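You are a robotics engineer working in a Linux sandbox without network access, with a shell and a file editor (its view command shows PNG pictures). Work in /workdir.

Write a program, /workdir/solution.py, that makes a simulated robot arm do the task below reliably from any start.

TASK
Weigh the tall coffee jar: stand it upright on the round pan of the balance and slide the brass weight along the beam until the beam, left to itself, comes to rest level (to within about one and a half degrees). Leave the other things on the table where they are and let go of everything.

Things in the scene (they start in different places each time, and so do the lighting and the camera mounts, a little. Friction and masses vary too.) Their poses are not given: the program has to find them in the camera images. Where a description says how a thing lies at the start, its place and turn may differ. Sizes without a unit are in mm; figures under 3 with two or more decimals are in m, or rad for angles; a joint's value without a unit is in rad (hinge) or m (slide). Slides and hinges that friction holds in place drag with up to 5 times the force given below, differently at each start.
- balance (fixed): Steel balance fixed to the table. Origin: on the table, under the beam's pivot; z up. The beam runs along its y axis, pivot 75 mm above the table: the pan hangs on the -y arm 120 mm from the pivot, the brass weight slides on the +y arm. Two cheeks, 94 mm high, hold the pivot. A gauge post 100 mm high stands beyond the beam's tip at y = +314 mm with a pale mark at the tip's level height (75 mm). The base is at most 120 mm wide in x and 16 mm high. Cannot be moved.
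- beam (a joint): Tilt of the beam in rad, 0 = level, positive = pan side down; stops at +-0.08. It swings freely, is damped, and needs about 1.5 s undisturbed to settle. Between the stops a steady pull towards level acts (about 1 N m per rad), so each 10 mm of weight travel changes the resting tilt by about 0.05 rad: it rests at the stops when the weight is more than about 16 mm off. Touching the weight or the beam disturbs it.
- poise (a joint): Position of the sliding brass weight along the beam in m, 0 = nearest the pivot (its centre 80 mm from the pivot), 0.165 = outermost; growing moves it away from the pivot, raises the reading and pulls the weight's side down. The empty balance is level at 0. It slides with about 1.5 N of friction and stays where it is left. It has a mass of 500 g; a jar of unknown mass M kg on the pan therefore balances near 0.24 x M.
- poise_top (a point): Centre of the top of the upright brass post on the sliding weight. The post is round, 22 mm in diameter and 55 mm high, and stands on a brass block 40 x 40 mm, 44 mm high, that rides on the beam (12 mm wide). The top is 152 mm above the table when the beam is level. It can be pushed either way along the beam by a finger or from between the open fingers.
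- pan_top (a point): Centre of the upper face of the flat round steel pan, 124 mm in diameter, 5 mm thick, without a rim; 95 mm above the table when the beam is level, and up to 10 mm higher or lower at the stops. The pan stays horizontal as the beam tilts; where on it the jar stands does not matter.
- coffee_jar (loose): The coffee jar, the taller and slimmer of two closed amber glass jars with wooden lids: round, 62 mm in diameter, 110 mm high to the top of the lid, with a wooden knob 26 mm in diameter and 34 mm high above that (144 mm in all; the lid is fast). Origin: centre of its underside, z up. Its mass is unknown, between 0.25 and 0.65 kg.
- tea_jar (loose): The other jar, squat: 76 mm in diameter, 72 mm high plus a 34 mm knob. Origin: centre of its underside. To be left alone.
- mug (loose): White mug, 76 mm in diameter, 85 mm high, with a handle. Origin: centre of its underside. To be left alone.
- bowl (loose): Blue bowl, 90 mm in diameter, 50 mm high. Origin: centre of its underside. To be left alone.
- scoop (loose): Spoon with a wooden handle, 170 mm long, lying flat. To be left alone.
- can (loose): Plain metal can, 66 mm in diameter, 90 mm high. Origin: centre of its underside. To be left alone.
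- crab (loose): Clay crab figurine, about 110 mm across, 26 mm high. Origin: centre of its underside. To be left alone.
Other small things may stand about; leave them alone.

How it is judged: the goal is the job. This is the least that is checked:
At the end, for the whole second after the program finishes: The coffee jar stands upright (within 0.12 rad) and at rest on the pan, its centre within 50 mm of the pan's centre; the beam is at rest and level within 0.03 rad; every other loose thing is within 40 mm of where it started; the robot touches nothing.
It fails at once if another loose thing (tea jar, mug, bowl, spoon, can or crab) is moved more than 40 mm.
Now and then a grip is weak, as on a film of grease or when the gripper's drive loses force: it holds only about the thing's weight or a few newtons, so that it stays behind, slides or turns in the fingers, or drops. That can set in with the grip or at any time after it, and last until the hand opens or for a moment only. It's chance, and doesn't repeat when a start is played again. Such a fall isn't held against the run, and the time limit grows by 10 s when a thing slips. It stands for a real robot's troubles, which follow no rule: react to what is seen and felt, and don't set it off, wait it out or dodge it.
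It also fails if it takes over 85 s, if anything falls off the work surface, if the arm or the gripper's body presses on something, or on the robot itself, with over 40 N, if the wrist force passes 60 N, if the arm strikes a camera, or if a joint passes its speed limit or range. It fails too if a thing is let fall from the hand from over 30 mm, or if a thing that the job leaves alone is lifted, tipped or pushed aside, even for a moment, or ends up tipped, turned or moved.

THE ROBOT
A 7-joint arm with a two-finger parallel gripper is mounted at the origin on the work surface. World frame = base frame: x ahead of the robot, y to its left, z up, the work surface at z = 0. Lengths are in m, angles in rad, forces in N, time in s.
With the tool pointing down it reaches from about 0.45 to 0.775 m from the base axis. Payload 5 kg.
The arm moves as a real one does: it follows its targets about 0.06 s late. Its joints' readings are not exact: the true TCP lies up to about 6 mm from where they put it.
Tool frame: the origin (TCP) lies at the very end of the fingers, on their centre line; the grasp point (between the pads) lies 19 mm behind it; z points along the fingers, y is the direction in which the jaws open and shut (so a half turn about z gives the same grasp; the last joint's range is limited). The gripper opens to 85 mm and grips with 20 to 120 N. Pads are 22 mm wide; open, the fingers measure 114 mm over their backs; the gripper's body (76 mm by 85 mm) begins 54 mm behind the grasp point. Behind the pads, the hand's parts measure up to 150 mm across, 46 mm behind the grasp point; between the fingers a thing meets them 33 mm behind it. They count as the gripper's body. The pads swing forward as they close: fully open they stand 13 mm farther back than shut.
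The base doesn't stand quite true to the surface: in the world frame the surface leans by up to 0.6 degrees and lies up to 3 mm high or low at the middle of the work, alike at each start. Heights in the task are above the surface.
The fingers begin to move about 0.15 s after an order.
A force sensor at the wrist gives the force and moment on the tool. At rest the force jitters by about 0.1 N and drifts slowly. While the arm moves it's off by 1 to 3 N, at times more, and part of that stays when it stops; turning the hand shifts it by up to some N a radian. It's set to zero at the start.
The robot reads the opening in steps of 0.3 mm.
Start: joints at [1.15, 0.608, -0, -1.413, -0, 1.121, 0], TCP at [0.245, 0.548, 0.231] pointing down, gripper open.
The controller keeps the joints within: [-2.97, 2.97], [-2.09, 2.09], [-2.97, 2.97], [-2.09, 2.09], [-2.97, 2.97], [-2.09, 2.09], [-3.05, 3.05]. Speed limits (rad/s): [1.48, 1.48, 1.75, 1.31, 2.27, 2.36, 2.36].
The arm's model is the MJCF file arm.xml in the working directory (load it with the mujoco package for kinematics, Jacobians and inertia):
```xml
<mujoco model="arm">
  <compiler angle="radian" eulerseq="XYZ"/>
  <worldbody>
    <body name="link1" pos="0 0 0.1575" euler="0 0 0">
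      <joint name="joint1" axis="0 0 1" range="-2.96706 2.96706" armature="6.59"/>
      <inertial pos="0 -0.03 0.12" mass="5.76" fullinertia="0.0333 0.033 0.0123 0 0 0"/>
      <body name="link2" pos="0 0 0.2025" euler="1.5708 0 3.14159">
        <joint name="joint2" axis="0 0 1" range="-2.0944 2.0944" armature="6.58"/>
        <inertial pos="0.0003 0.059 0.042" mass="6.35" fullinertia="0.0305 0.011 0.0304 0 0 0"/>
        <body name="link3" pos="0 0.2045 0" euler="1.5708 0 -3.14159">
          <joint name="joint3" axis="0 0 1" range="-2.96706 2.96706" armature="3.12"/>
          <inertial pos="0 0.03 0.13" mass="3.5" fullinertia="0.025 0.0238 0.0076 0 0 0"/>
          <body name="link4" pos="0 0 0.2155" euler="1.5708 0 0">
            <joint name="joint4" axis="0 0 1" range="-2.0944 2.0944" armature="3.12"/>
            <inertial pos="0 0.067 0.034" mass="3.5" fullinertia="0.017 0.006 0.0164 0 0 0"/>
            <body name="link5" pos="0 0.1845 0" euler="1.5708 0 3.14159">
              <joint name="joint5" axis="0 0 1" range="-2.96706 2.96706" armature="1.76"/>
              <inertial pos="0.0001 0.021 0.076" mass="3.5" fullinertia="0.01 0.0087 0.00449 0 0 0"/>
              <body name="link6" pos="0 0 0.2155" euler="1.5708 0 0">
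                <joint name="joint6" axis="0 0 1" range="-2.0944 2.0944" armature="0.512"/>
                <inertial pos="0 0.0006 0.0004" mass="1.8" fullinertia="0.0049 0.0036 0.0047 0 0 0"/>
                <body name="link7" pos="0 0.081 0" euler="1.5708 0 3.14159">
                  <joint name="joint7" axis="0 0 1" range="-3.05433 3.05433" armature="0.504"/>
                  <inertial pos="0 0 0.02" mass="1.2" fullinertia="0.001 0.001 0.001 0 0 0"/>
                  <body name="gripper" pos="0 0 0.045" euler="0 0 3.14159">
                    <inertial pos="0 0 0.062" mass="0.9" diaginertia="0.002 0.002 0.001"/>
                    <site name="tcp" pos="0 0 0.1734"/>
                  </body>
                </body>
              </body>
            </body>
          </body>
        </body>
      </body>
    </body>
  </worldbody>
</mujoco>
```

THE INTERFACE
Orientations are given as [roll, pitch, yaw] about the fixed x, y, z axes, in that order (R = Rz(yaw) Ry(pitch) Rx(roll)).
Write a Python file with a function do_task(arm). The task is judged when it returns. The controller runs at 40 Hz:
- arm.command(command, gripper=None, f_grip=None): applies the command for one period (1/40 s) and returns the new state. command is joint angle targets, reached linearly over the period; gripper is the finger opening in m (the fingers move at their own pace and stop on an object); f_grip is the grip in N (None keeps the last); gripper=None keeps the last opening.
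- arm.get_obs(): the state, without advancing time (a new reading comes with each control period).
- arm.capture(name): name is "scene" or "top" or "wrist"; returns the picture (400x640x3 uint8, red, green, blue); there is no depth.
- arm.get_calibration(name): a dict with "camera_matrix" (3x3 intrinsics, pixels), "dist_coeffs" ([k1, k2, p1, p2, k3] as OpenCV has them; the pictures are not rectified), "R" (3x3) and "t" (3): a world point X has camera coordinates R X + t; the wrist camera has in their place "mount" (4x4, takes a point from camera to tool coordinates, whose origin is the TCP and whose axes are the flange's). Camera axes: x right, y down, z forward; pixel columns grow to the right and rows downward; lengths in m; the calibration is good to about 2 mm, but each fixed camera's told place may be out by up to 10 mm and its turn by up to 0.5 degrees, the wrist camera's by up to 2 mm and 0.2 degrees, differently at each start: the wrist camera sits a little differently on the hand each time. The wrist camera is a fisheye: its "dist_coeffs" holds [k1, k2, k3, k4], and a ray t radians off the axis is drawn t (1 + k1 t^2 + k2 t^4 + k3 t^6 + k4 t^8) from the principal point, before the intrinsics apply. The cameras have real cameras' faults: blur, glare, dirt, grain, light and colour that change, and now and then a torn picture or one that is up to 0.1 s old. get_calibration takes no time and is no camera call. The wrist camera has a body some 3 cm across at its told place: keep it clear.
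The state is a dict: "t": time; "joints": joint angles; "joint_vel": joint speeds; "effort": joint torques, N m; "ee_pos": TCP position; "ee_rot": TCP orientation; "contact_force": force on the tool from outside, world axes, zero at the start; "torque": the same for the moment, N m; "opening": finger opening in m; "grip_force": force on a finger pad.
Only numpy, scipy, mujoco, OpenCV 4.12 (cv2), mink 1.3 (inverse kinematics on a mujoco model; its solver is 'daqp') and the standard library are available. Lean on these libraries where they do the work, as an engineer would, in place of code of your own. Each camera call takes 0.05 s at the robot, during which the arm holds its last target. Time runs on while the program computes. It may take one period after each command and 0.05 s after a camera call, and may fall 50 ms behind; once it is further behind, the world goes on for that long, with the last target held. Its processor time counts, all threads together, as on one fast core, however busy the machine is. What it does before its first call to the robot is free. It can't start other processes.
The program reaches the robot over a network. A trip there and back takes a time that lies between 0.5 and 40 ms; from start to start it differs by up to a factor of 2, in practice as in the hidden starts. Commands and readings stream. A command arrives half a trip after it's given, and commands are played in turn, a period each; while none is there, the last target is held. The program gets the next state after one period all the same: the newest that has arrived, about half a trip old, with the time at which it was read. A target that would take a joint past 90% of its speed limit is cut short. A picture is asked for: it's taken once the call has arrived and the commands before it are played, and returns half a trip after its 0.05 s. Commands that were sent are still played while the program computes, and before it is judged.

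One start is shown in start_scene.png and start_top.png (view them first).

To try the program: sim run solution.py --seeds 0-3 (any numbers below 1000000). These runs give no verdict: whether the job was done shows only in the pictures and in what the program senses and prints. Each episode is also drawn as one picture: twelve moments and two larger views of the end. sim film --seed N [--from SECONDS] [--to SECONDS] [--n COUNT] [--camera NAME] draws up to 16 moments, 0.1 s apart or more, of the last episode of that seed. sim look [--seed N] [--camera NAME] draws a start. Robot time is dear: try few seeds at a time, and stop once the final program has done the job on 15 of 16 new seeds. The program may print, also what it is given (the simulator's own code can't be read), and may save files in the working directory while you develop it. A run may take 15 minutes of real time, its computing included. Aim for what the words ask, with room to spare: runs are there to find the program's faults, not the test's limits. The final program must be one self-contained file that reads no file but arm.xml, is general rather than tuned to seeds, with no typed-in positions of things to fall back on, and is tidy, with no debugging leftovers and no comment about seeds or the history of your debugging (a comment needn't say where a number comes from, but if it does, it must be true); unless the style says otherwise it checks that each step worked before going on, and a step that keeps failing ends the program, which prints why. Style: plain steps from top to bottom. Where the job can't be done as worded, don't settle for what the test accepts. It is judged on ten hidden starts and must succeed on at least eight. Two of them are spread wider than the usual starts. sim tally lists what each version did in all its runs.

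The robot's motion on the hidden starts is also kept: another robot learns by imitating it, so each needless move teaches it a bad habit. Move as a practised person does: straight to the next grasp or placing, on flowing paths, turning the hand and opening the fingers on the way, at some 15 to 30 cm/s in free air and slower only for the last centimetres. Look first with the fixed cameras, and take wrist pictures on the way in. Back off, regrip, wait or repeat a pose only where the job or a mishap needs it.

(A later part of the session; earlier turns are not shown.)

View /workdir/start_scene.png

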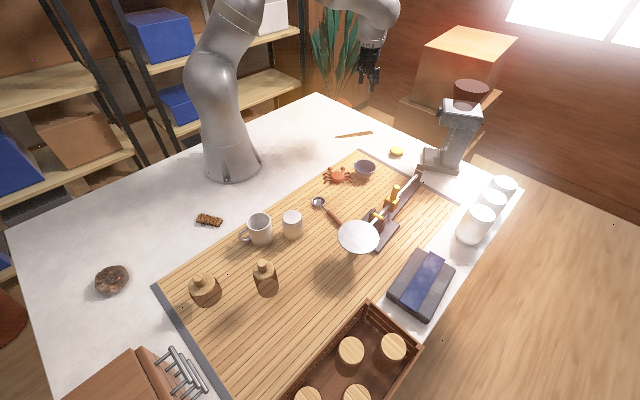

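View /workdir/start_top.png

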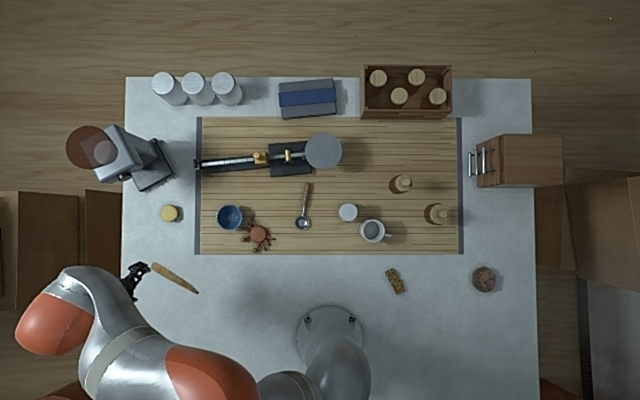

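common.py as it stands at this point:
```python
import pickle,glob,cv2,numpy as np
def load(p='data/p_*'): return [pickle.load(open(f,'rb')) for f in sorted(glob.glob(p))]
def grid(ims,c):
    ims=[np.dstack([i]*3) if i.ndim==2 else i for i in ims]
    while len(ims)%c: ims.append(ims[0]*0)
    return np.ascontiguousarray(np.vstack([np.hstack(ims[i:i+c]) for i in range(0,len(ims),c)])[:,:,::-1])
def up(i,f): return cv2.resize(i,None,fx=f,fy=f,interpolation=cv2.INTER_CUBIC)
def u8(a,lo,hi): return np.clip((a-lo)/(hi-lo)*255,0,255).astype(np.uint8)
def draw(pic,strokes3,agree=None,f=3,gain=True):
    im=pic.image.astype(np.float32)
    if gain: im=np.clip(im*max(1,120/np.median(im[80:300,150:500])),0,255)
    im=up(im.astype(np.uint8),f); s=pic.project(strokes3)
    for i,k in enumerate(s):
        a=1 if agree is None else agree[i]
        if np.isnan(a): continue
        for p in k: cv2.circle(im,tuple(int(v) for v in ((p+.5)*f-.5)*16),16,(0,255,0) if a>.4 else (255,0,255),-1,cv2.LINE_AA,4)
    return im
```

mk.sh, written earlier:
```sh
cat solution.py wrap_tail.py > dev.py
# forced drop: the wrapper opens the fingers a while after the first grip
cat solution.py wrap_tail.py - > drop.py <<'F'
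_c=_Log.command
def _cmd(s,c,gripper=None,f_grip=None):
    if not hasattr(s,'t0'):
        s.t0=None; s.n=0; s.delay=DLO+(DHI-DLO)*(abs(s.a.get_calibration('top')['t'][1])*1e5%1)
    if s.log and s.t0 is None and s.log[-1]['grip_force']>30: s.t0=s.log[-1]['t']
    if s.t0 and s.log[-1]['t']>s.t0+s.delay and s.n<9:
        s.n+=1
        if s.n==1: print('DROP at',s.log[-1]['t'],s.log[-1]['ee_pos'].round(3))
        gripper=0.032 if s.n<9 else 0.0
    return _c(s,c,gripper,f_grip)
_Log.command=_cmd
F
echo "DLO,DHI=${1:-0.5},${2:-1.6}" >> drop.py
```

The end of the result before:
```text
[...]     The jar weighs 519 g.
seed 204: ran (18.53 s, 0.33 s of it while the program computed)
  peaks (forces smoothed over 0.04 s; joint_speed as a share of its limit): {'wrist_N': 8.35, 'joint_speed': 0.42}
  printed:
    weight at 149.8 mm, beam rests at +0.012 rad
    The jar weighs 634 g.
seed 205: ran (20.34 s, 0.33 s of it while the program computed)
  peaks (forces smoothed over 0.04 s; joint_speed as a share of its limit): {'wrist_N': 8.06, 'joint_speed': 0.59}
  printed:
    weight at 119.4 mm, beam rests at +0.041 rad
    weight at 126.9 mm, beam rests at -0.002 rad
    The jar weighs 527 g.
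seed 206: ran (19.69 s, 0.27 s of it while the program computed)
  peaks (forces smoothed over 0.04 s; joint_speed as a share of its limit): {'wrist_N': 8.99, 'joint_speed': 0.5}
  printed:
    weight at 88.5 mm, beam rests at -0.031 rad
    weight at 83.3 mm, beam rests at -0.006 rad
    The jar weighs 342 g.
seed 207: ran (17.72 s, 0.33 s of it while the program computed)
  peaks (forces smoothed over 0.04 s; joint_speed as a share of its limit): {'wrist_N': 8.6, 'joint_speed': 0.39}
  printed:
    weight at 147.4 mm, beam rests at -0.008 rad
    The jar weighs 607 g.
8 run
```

```bash
cd /workdir; sim run solution.py --seeds 208-215 | grep -v drawn; python - <<'E'
from common import *
ims=[cv2.imread(glob.glob('pics/film_*_%d.png'%s)[0])[:,:,::-1] for s in range(200,216)]
cv2.imwrite('pics/z.png',grid([up(np.hstack([i[70:200,50:230],i[520:650,950:1130]]),1.4) for i in ims],4))
cv2.imwrite('pics/z2.png',grid([i[830:990,130:600] for i in ims],4))
E
sim tally solution.py
```

View /workdir/pics/z.png

View /workdir/pics/z2.png

```text
seed 208: ran (17.35 s, 0.42 s of it while the program computed)
  peaks (forces smoothed over 0.04 s; joint_speed as a share of its limit): {'wrist_N': 10.39, 'joint_speed': 0.43}
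  printed:
    weight at 126.4 mm, beam rests at -0.008 rad
    The jar weighs 520 g.
seed 209: ran (19.21 s, 0.36 s of it while the program computed)
  peaks (forces smoothed over 0.04 s; joint_speed as a share of its limit): {'wrist_N': 5.88, 'joint_speed': 0.43}
  printed:
    weight at 94.3 mm, beam rests at -0.020 rad
    weight at 91.1 mm, beam rests at -0.001 rad
    The jar weighs 378 g.
seed 210: ran (18.06 s, 0.32 s of it while the program computed)
  peaks (forces smoothed over 0.04 s; joint_speed as a share of its limit): {'wrist_N': 10.0, 'joint_speed': 0.66}
  printed:
    weight at 69.9 mm, beam rests at +0.025 rad
    weight at 74.9 mm, beam rests at -0.001 rad
    The jar weighs 311 g.
seed 211: ran (20.54 s, 0.3 s of it while the program computed)
  peaks (forces smoothed over 0.04 s; joint_speed as a share of its limit): {'wrist_N': 8.07, 'joint_speed': 0.42}
  printed:
    weight at 157.1 mm, beam rests at -0.036 rad
    weight at 149.3 mm, beam rests at +0.008 rad
    The jar weighs 629 g.
seed 212: ran (17.52 s, 0.28 s of it while the program computed)
  peaks (forces smoothed over 0.04 s; joint_speed as a share of its limit): {'wrist_N': 8.55, 'joint_speed': 0.42}
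  printed:
    weight at 82.0 mm, beam rests at +0.006 rad
    The jar weighs 347 g.
seed 213: ran (17.76 s, 0.37 s of it while the program computed)
  peaks (forces smoothed over 0.04 s; joint_speed as a share of its limit): {'wrist_N': 9.31, 'joint_speed': 0.43}
  printed:
    weight at 116.7 mm, beam rests at -0.011 rad
    The jar weighs 477 g.
seed 214: ran (19.28 s, 0.33 s of it while the program computed)
  peaks (forces smoothed over 0.04 s; joint_speed as a share of its limit): {'wrist_N': 13.36, 'joint_speed': 0.41}
  printed:
    weight at 67.9 mm, beam rests at +0.056 rad
    weight at 79.7 mm, beam rests at -0.004 rad
    The jar weighs 328 g.
seed 215: ran (18.73 s, 0.39 s of it while the program computed)
  peaks (forces smoothed over 0.04 s; joint_speed as a share of its limit): {'wrist_N': 7.03, 'joint_speed': 0.66}
  printed:
    weight at 84.2 mm, beam rests at -0.016 rad
    weight at 80.5 mm, beam rests at +0.003 rad
    The jar weighs 338 g.
8 run
version 1, probe.py: 12 runs, on seeds 0-11; peak wrist force 0 N, highest fall 0 mm, largest shift of a thing to be left alone 0 mm
version 2, probe2.py: 2 runs, on seeds 0-1; peak wrist force 5 N, highest fall 0 mm, largest shift of a thing to be left alone 0 mm
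version 3, dev.py: 2 runs, on seeds 0-1; peak wrist force 55 N, highest fall 0 mm, largest shift of a thing to be left alone 0 mm
version 4, dev.py: 6 runs, on seeds 2-7; peak wrist force 16 N, highest fall 1 mm, largest shift of a thing to be left alone 0 mm
version 5, sweep.py: 3 runs, on seeds 1-3; peak wrist force 13 N, highest fall 1 mm, largest shift of a thing to be left alone 0 mm
version 6, dev.py: 4 runs, on seeds 8-11; peak wrist force 27 N, highest fall 0 mm, largest shift of a thing to be left alone 0 mm
version 7, drop.py: 6 runs, on seeds 12-17; peak wrist force 7 N, highest fall 121 mm, largest shift of a thing to be left alone 71 mm
version 8, drop.py: 4 runs, on seeds 12,15-16,18; peak wrist force 66 N, highest fall 120 mm, largest shift of a thing to be left alone 78 mm
version 9, drop.py: 5 runs, on seeds 12,19-22; peak wrist force 13 N, highest fall 96 mm, largest shift of a thing to be left alone 22 mm
version 10, dev.py: 6 runs, on seeds 6-7,21,30-32; peak wrist force 14 N, highest fall 0 mm, largest shift of a thing to be left alone 0 mm
version 11, solution.py: 8 runs, on seeds 100-107; peak wrist force 11 N, highest fall 0 mm, largest shift of a thing to be left alone 0 mm
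version 12, solution.py as it stands: 16 runs, on seeds 200-215; peak wrist force 13 N, highest fall 0 mm, largest shift of a thing to be left alone 0 mm
```

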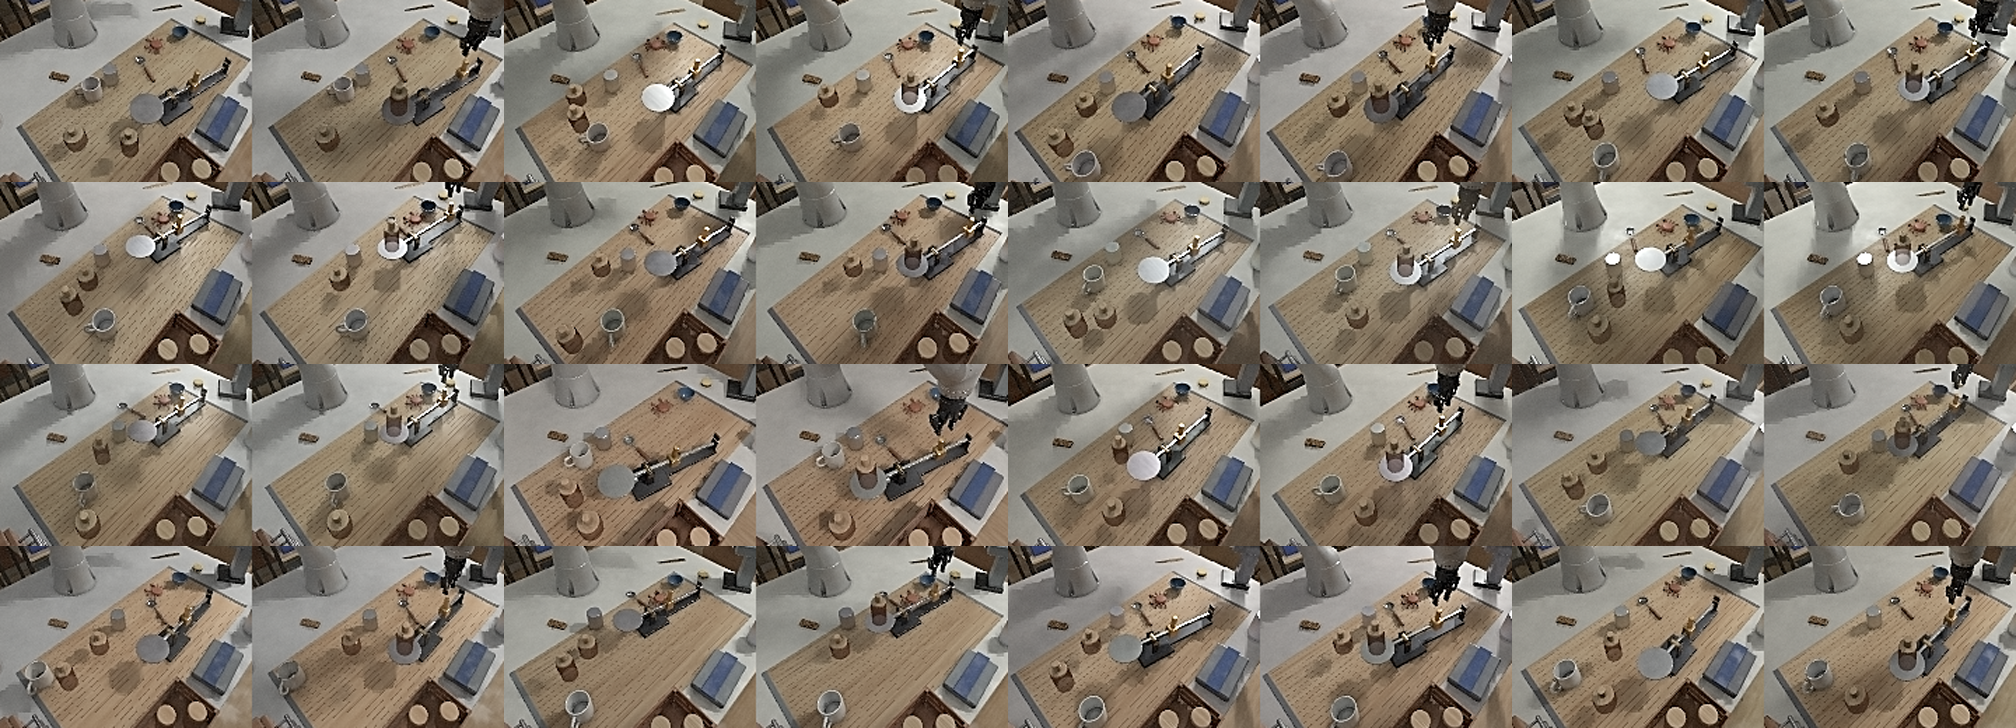

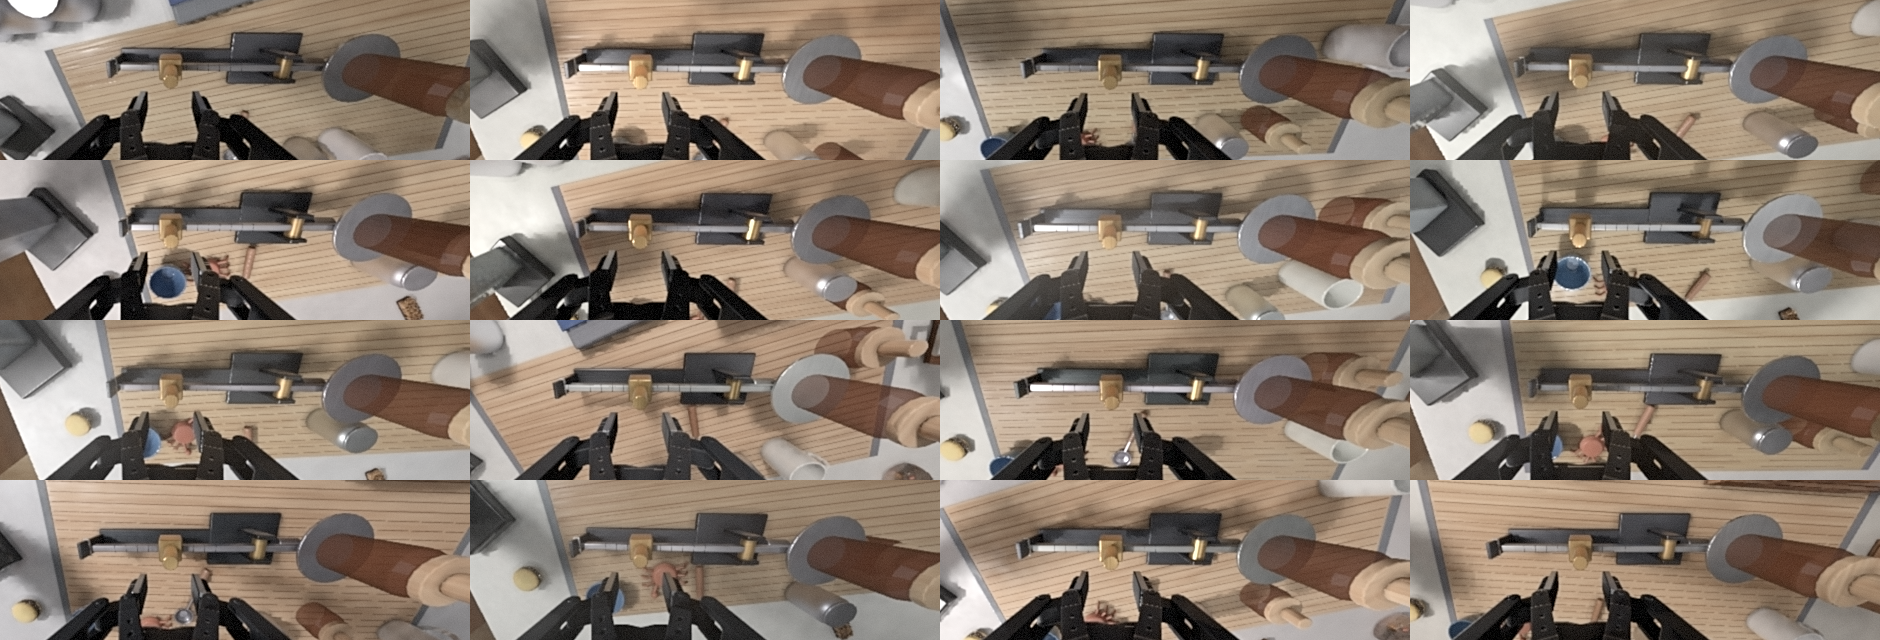

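```bash
cd /workdir; python - <<'E'
from common import *
ims=[]
for f in sorted(glob.glob('data/r_*1370*')+glob.glob('data/r_*1455*')+glob.glob('data/r_*1465*')):
    d=pickle.load(open(f,'rb')); P=[p for p in d['pics'] if p[0]=='scene']
    if d['log'][-1]['t']<10: continue
    print(f,[round(p[2]['t'],1) for p in P])
    ims+=[P[i][1][150:380,60:440] for i in (0,1,-1)]
cv2.imwrite('pics/z.png',grid(ims,6))
E
sh mk.sh 0.0 1.4; sim run drop.py --seeds 40-42 | grep -v ' fit \|drawn'; sim tally | tail -1
```

View /workdir/pics/z.png

```text
data/r_1799221370_1402.pkl [0.2, 11.4, 40.0]
data/r_1799221370_5139.pkl [0.1, 21.3]
data/r_1799221370_8631.pkl [0.2, 11.9, 41.8]
data/r_1799221455_0921.pkl [0.1, 11.3, 43.2]
data/r_1799221455_2817.pkl [0.1, 11.6, 41.6]
data/r_1799221455_5916.pkl [0.1, 18.2]
data/r_1799221465_8715.pkl [0.2, 11.3, 39.3]
seed 40: ran (25.36 s, 2.1 s of it while the program computed)
  peaks (forces smoothed over 0.04 s; joint_speed as a share of its limit): {'wrist_N': 28.64, 'joint_speed': 0.66}
  printed:
    data/r_1799221989_7192.pkl
    DROP at 7.0417 [ 0.617 -0.305  0.258]
    Mishap: the jar slid out of the fingers
    Stopped: something is in the way of the fallen jar's knob
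seed 41: ran (17.27 s, 0.31 s of it while the program computed)
  peaks (forces smoothed over 0.04 s; joint_speed as a share of its limit): {'wrist_N': 6.51, 'joint_speed': 0.42}
  printed:
    data/r_1799221989_9740.pkl
    DROP at 6.625 [ 0.503 -0.108  0.26 ]
    Mishap: the jar slid out of the fingers
    weight at 109.0 mm, beam rests at +0.030 rad
    weight at 114.6 mm, beam rests at +0.001 rad
    The jar weighs 478 g.
seed 42: ran (43.2 s, 2.3 s of it while the program computed)
  peaks (forces smoothed over 0.04 s; joint_speed as a share of its limit): {'wrist_N': 11.26, 'joint_speed': 0.69}
  printed:
    data/r_1799221989_3834.pkl
    DROP at 6.1333 [ 0.433 -0.239  0.152]
    Mishap: the jar slid out of the fingers
    weight at 117.1 mm, beam rests at -0.053 rad
    weight at 107.1 mm, beam rests at +0.000 rad
    The jar weighs 447 g.
3 run
version 13, drop.py: 3 runs, on seeds 40-42; peak wrist force 29 N, highest fall 121 mm, largest shift of a thing to be left alone 12 mm
```

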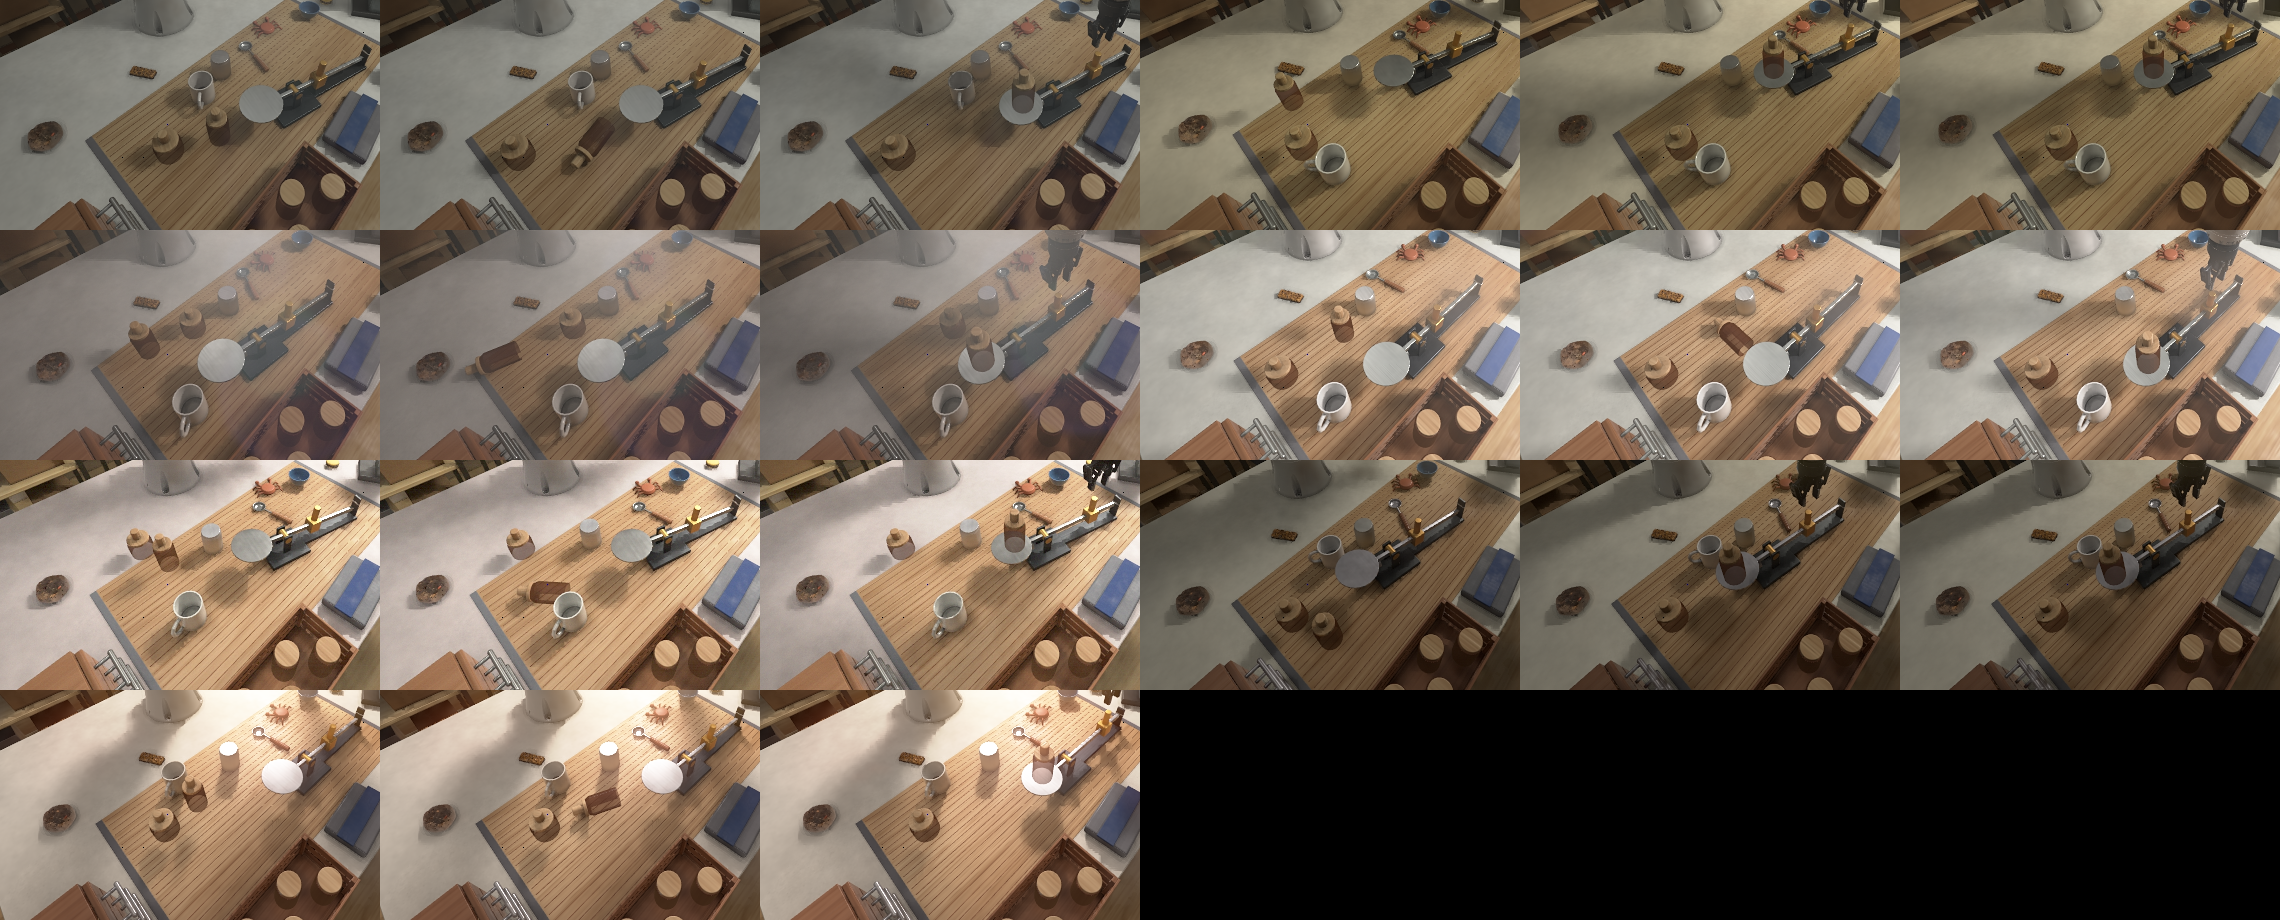

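```bash
cd /workdir; python - <<'E'
from common import *
cv2.imwrite('pics/z.png',np.hstack([cv2.imread('pics/film_39_12.png'),cv2.imread(glob.glob('pics/film_*_40.png')[0])]))
E
sim film --seed 40 --from 20 --to 24 --n 8 --camera wrist
```

View /workdir/pics/z.png

```text
picture: /workdir/pics/part_2_40.png
```

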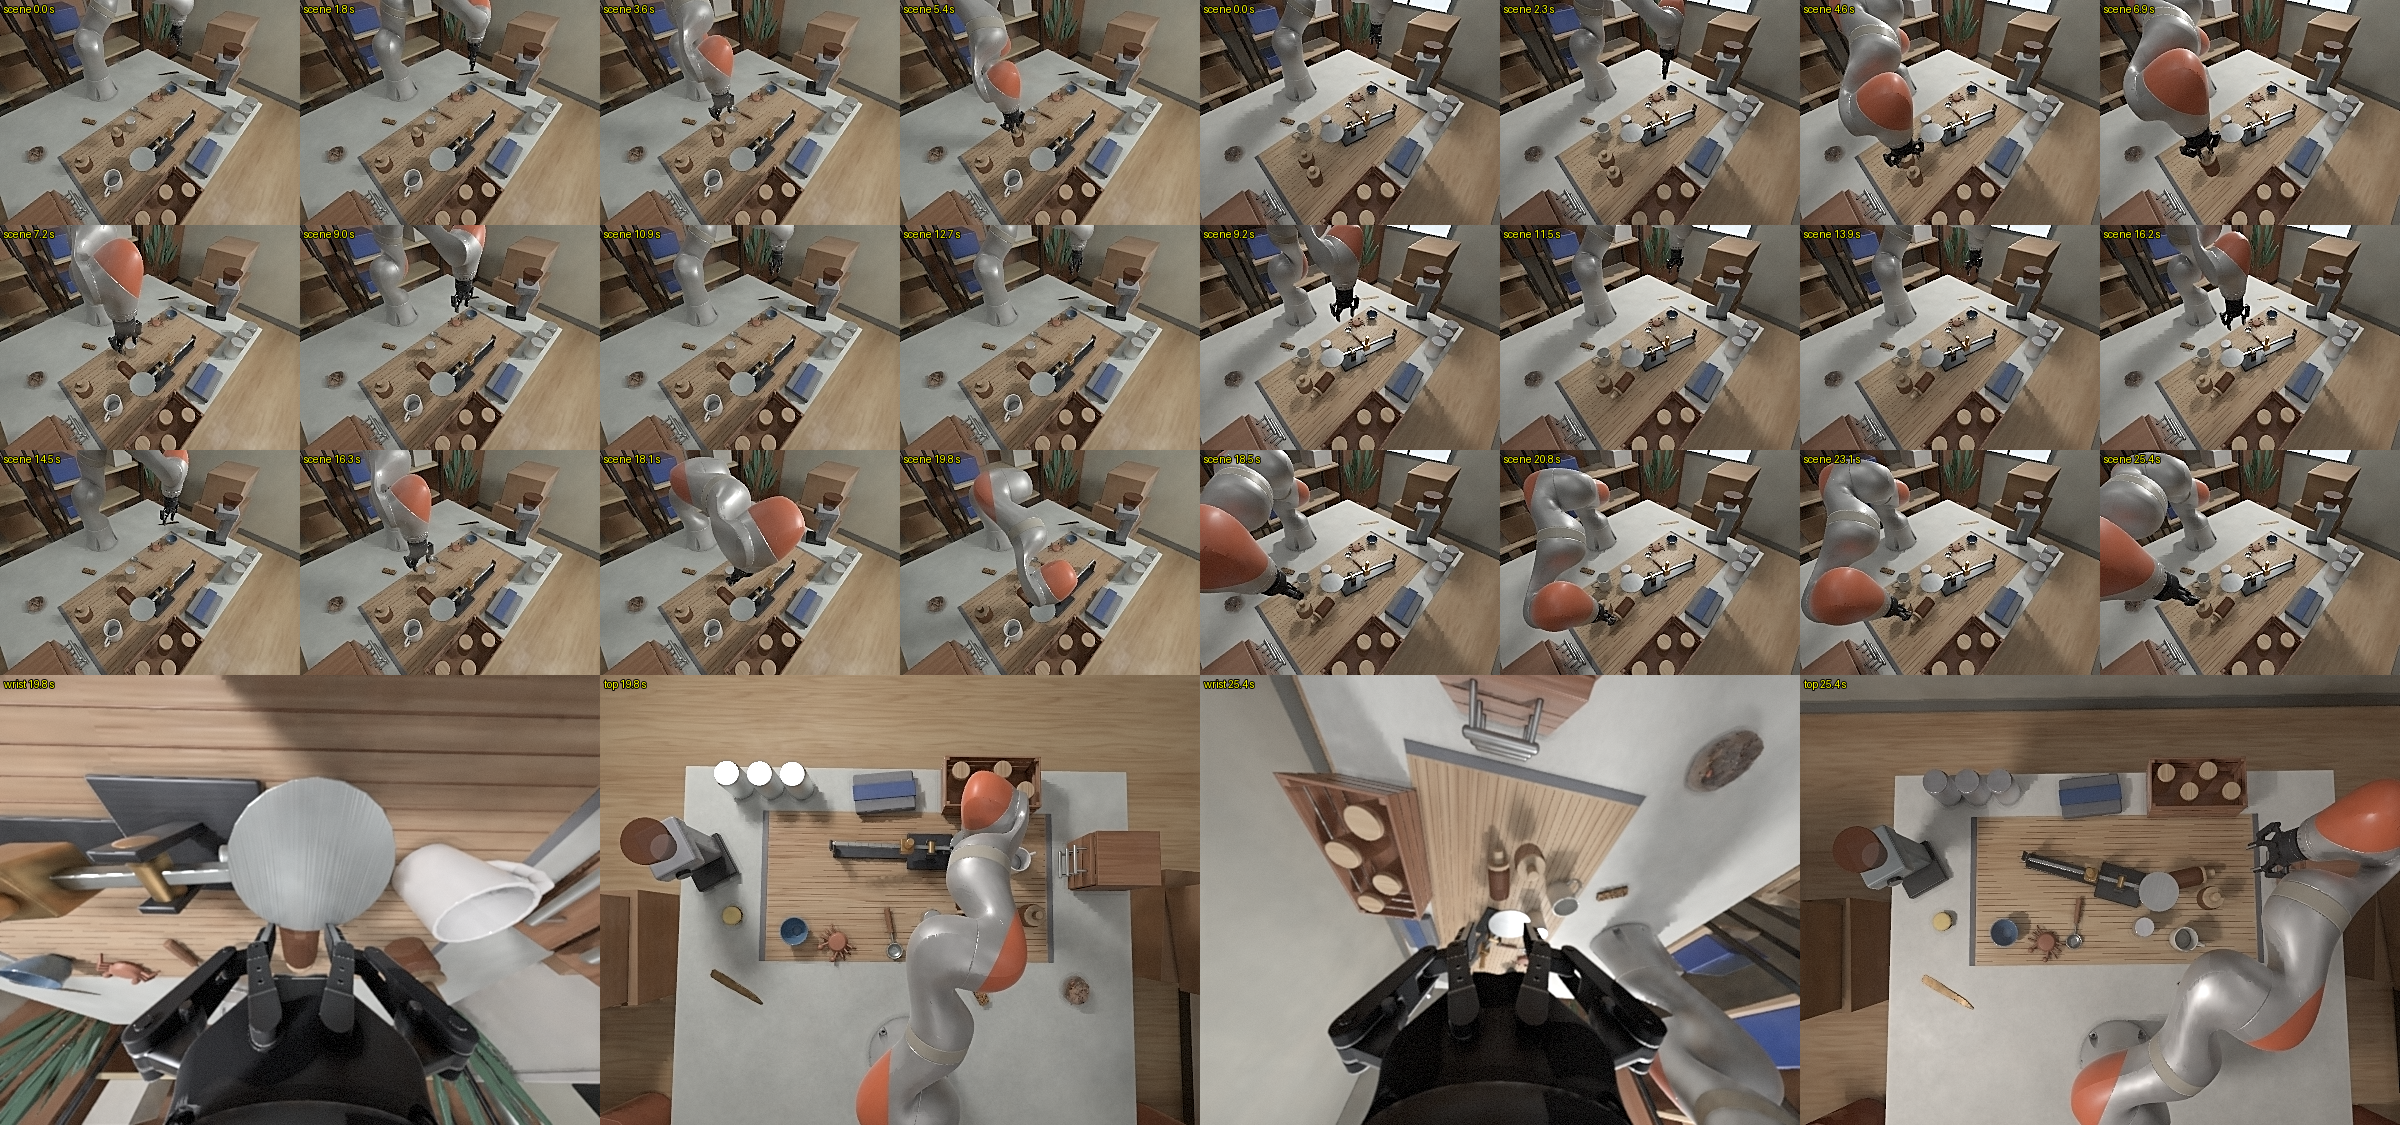

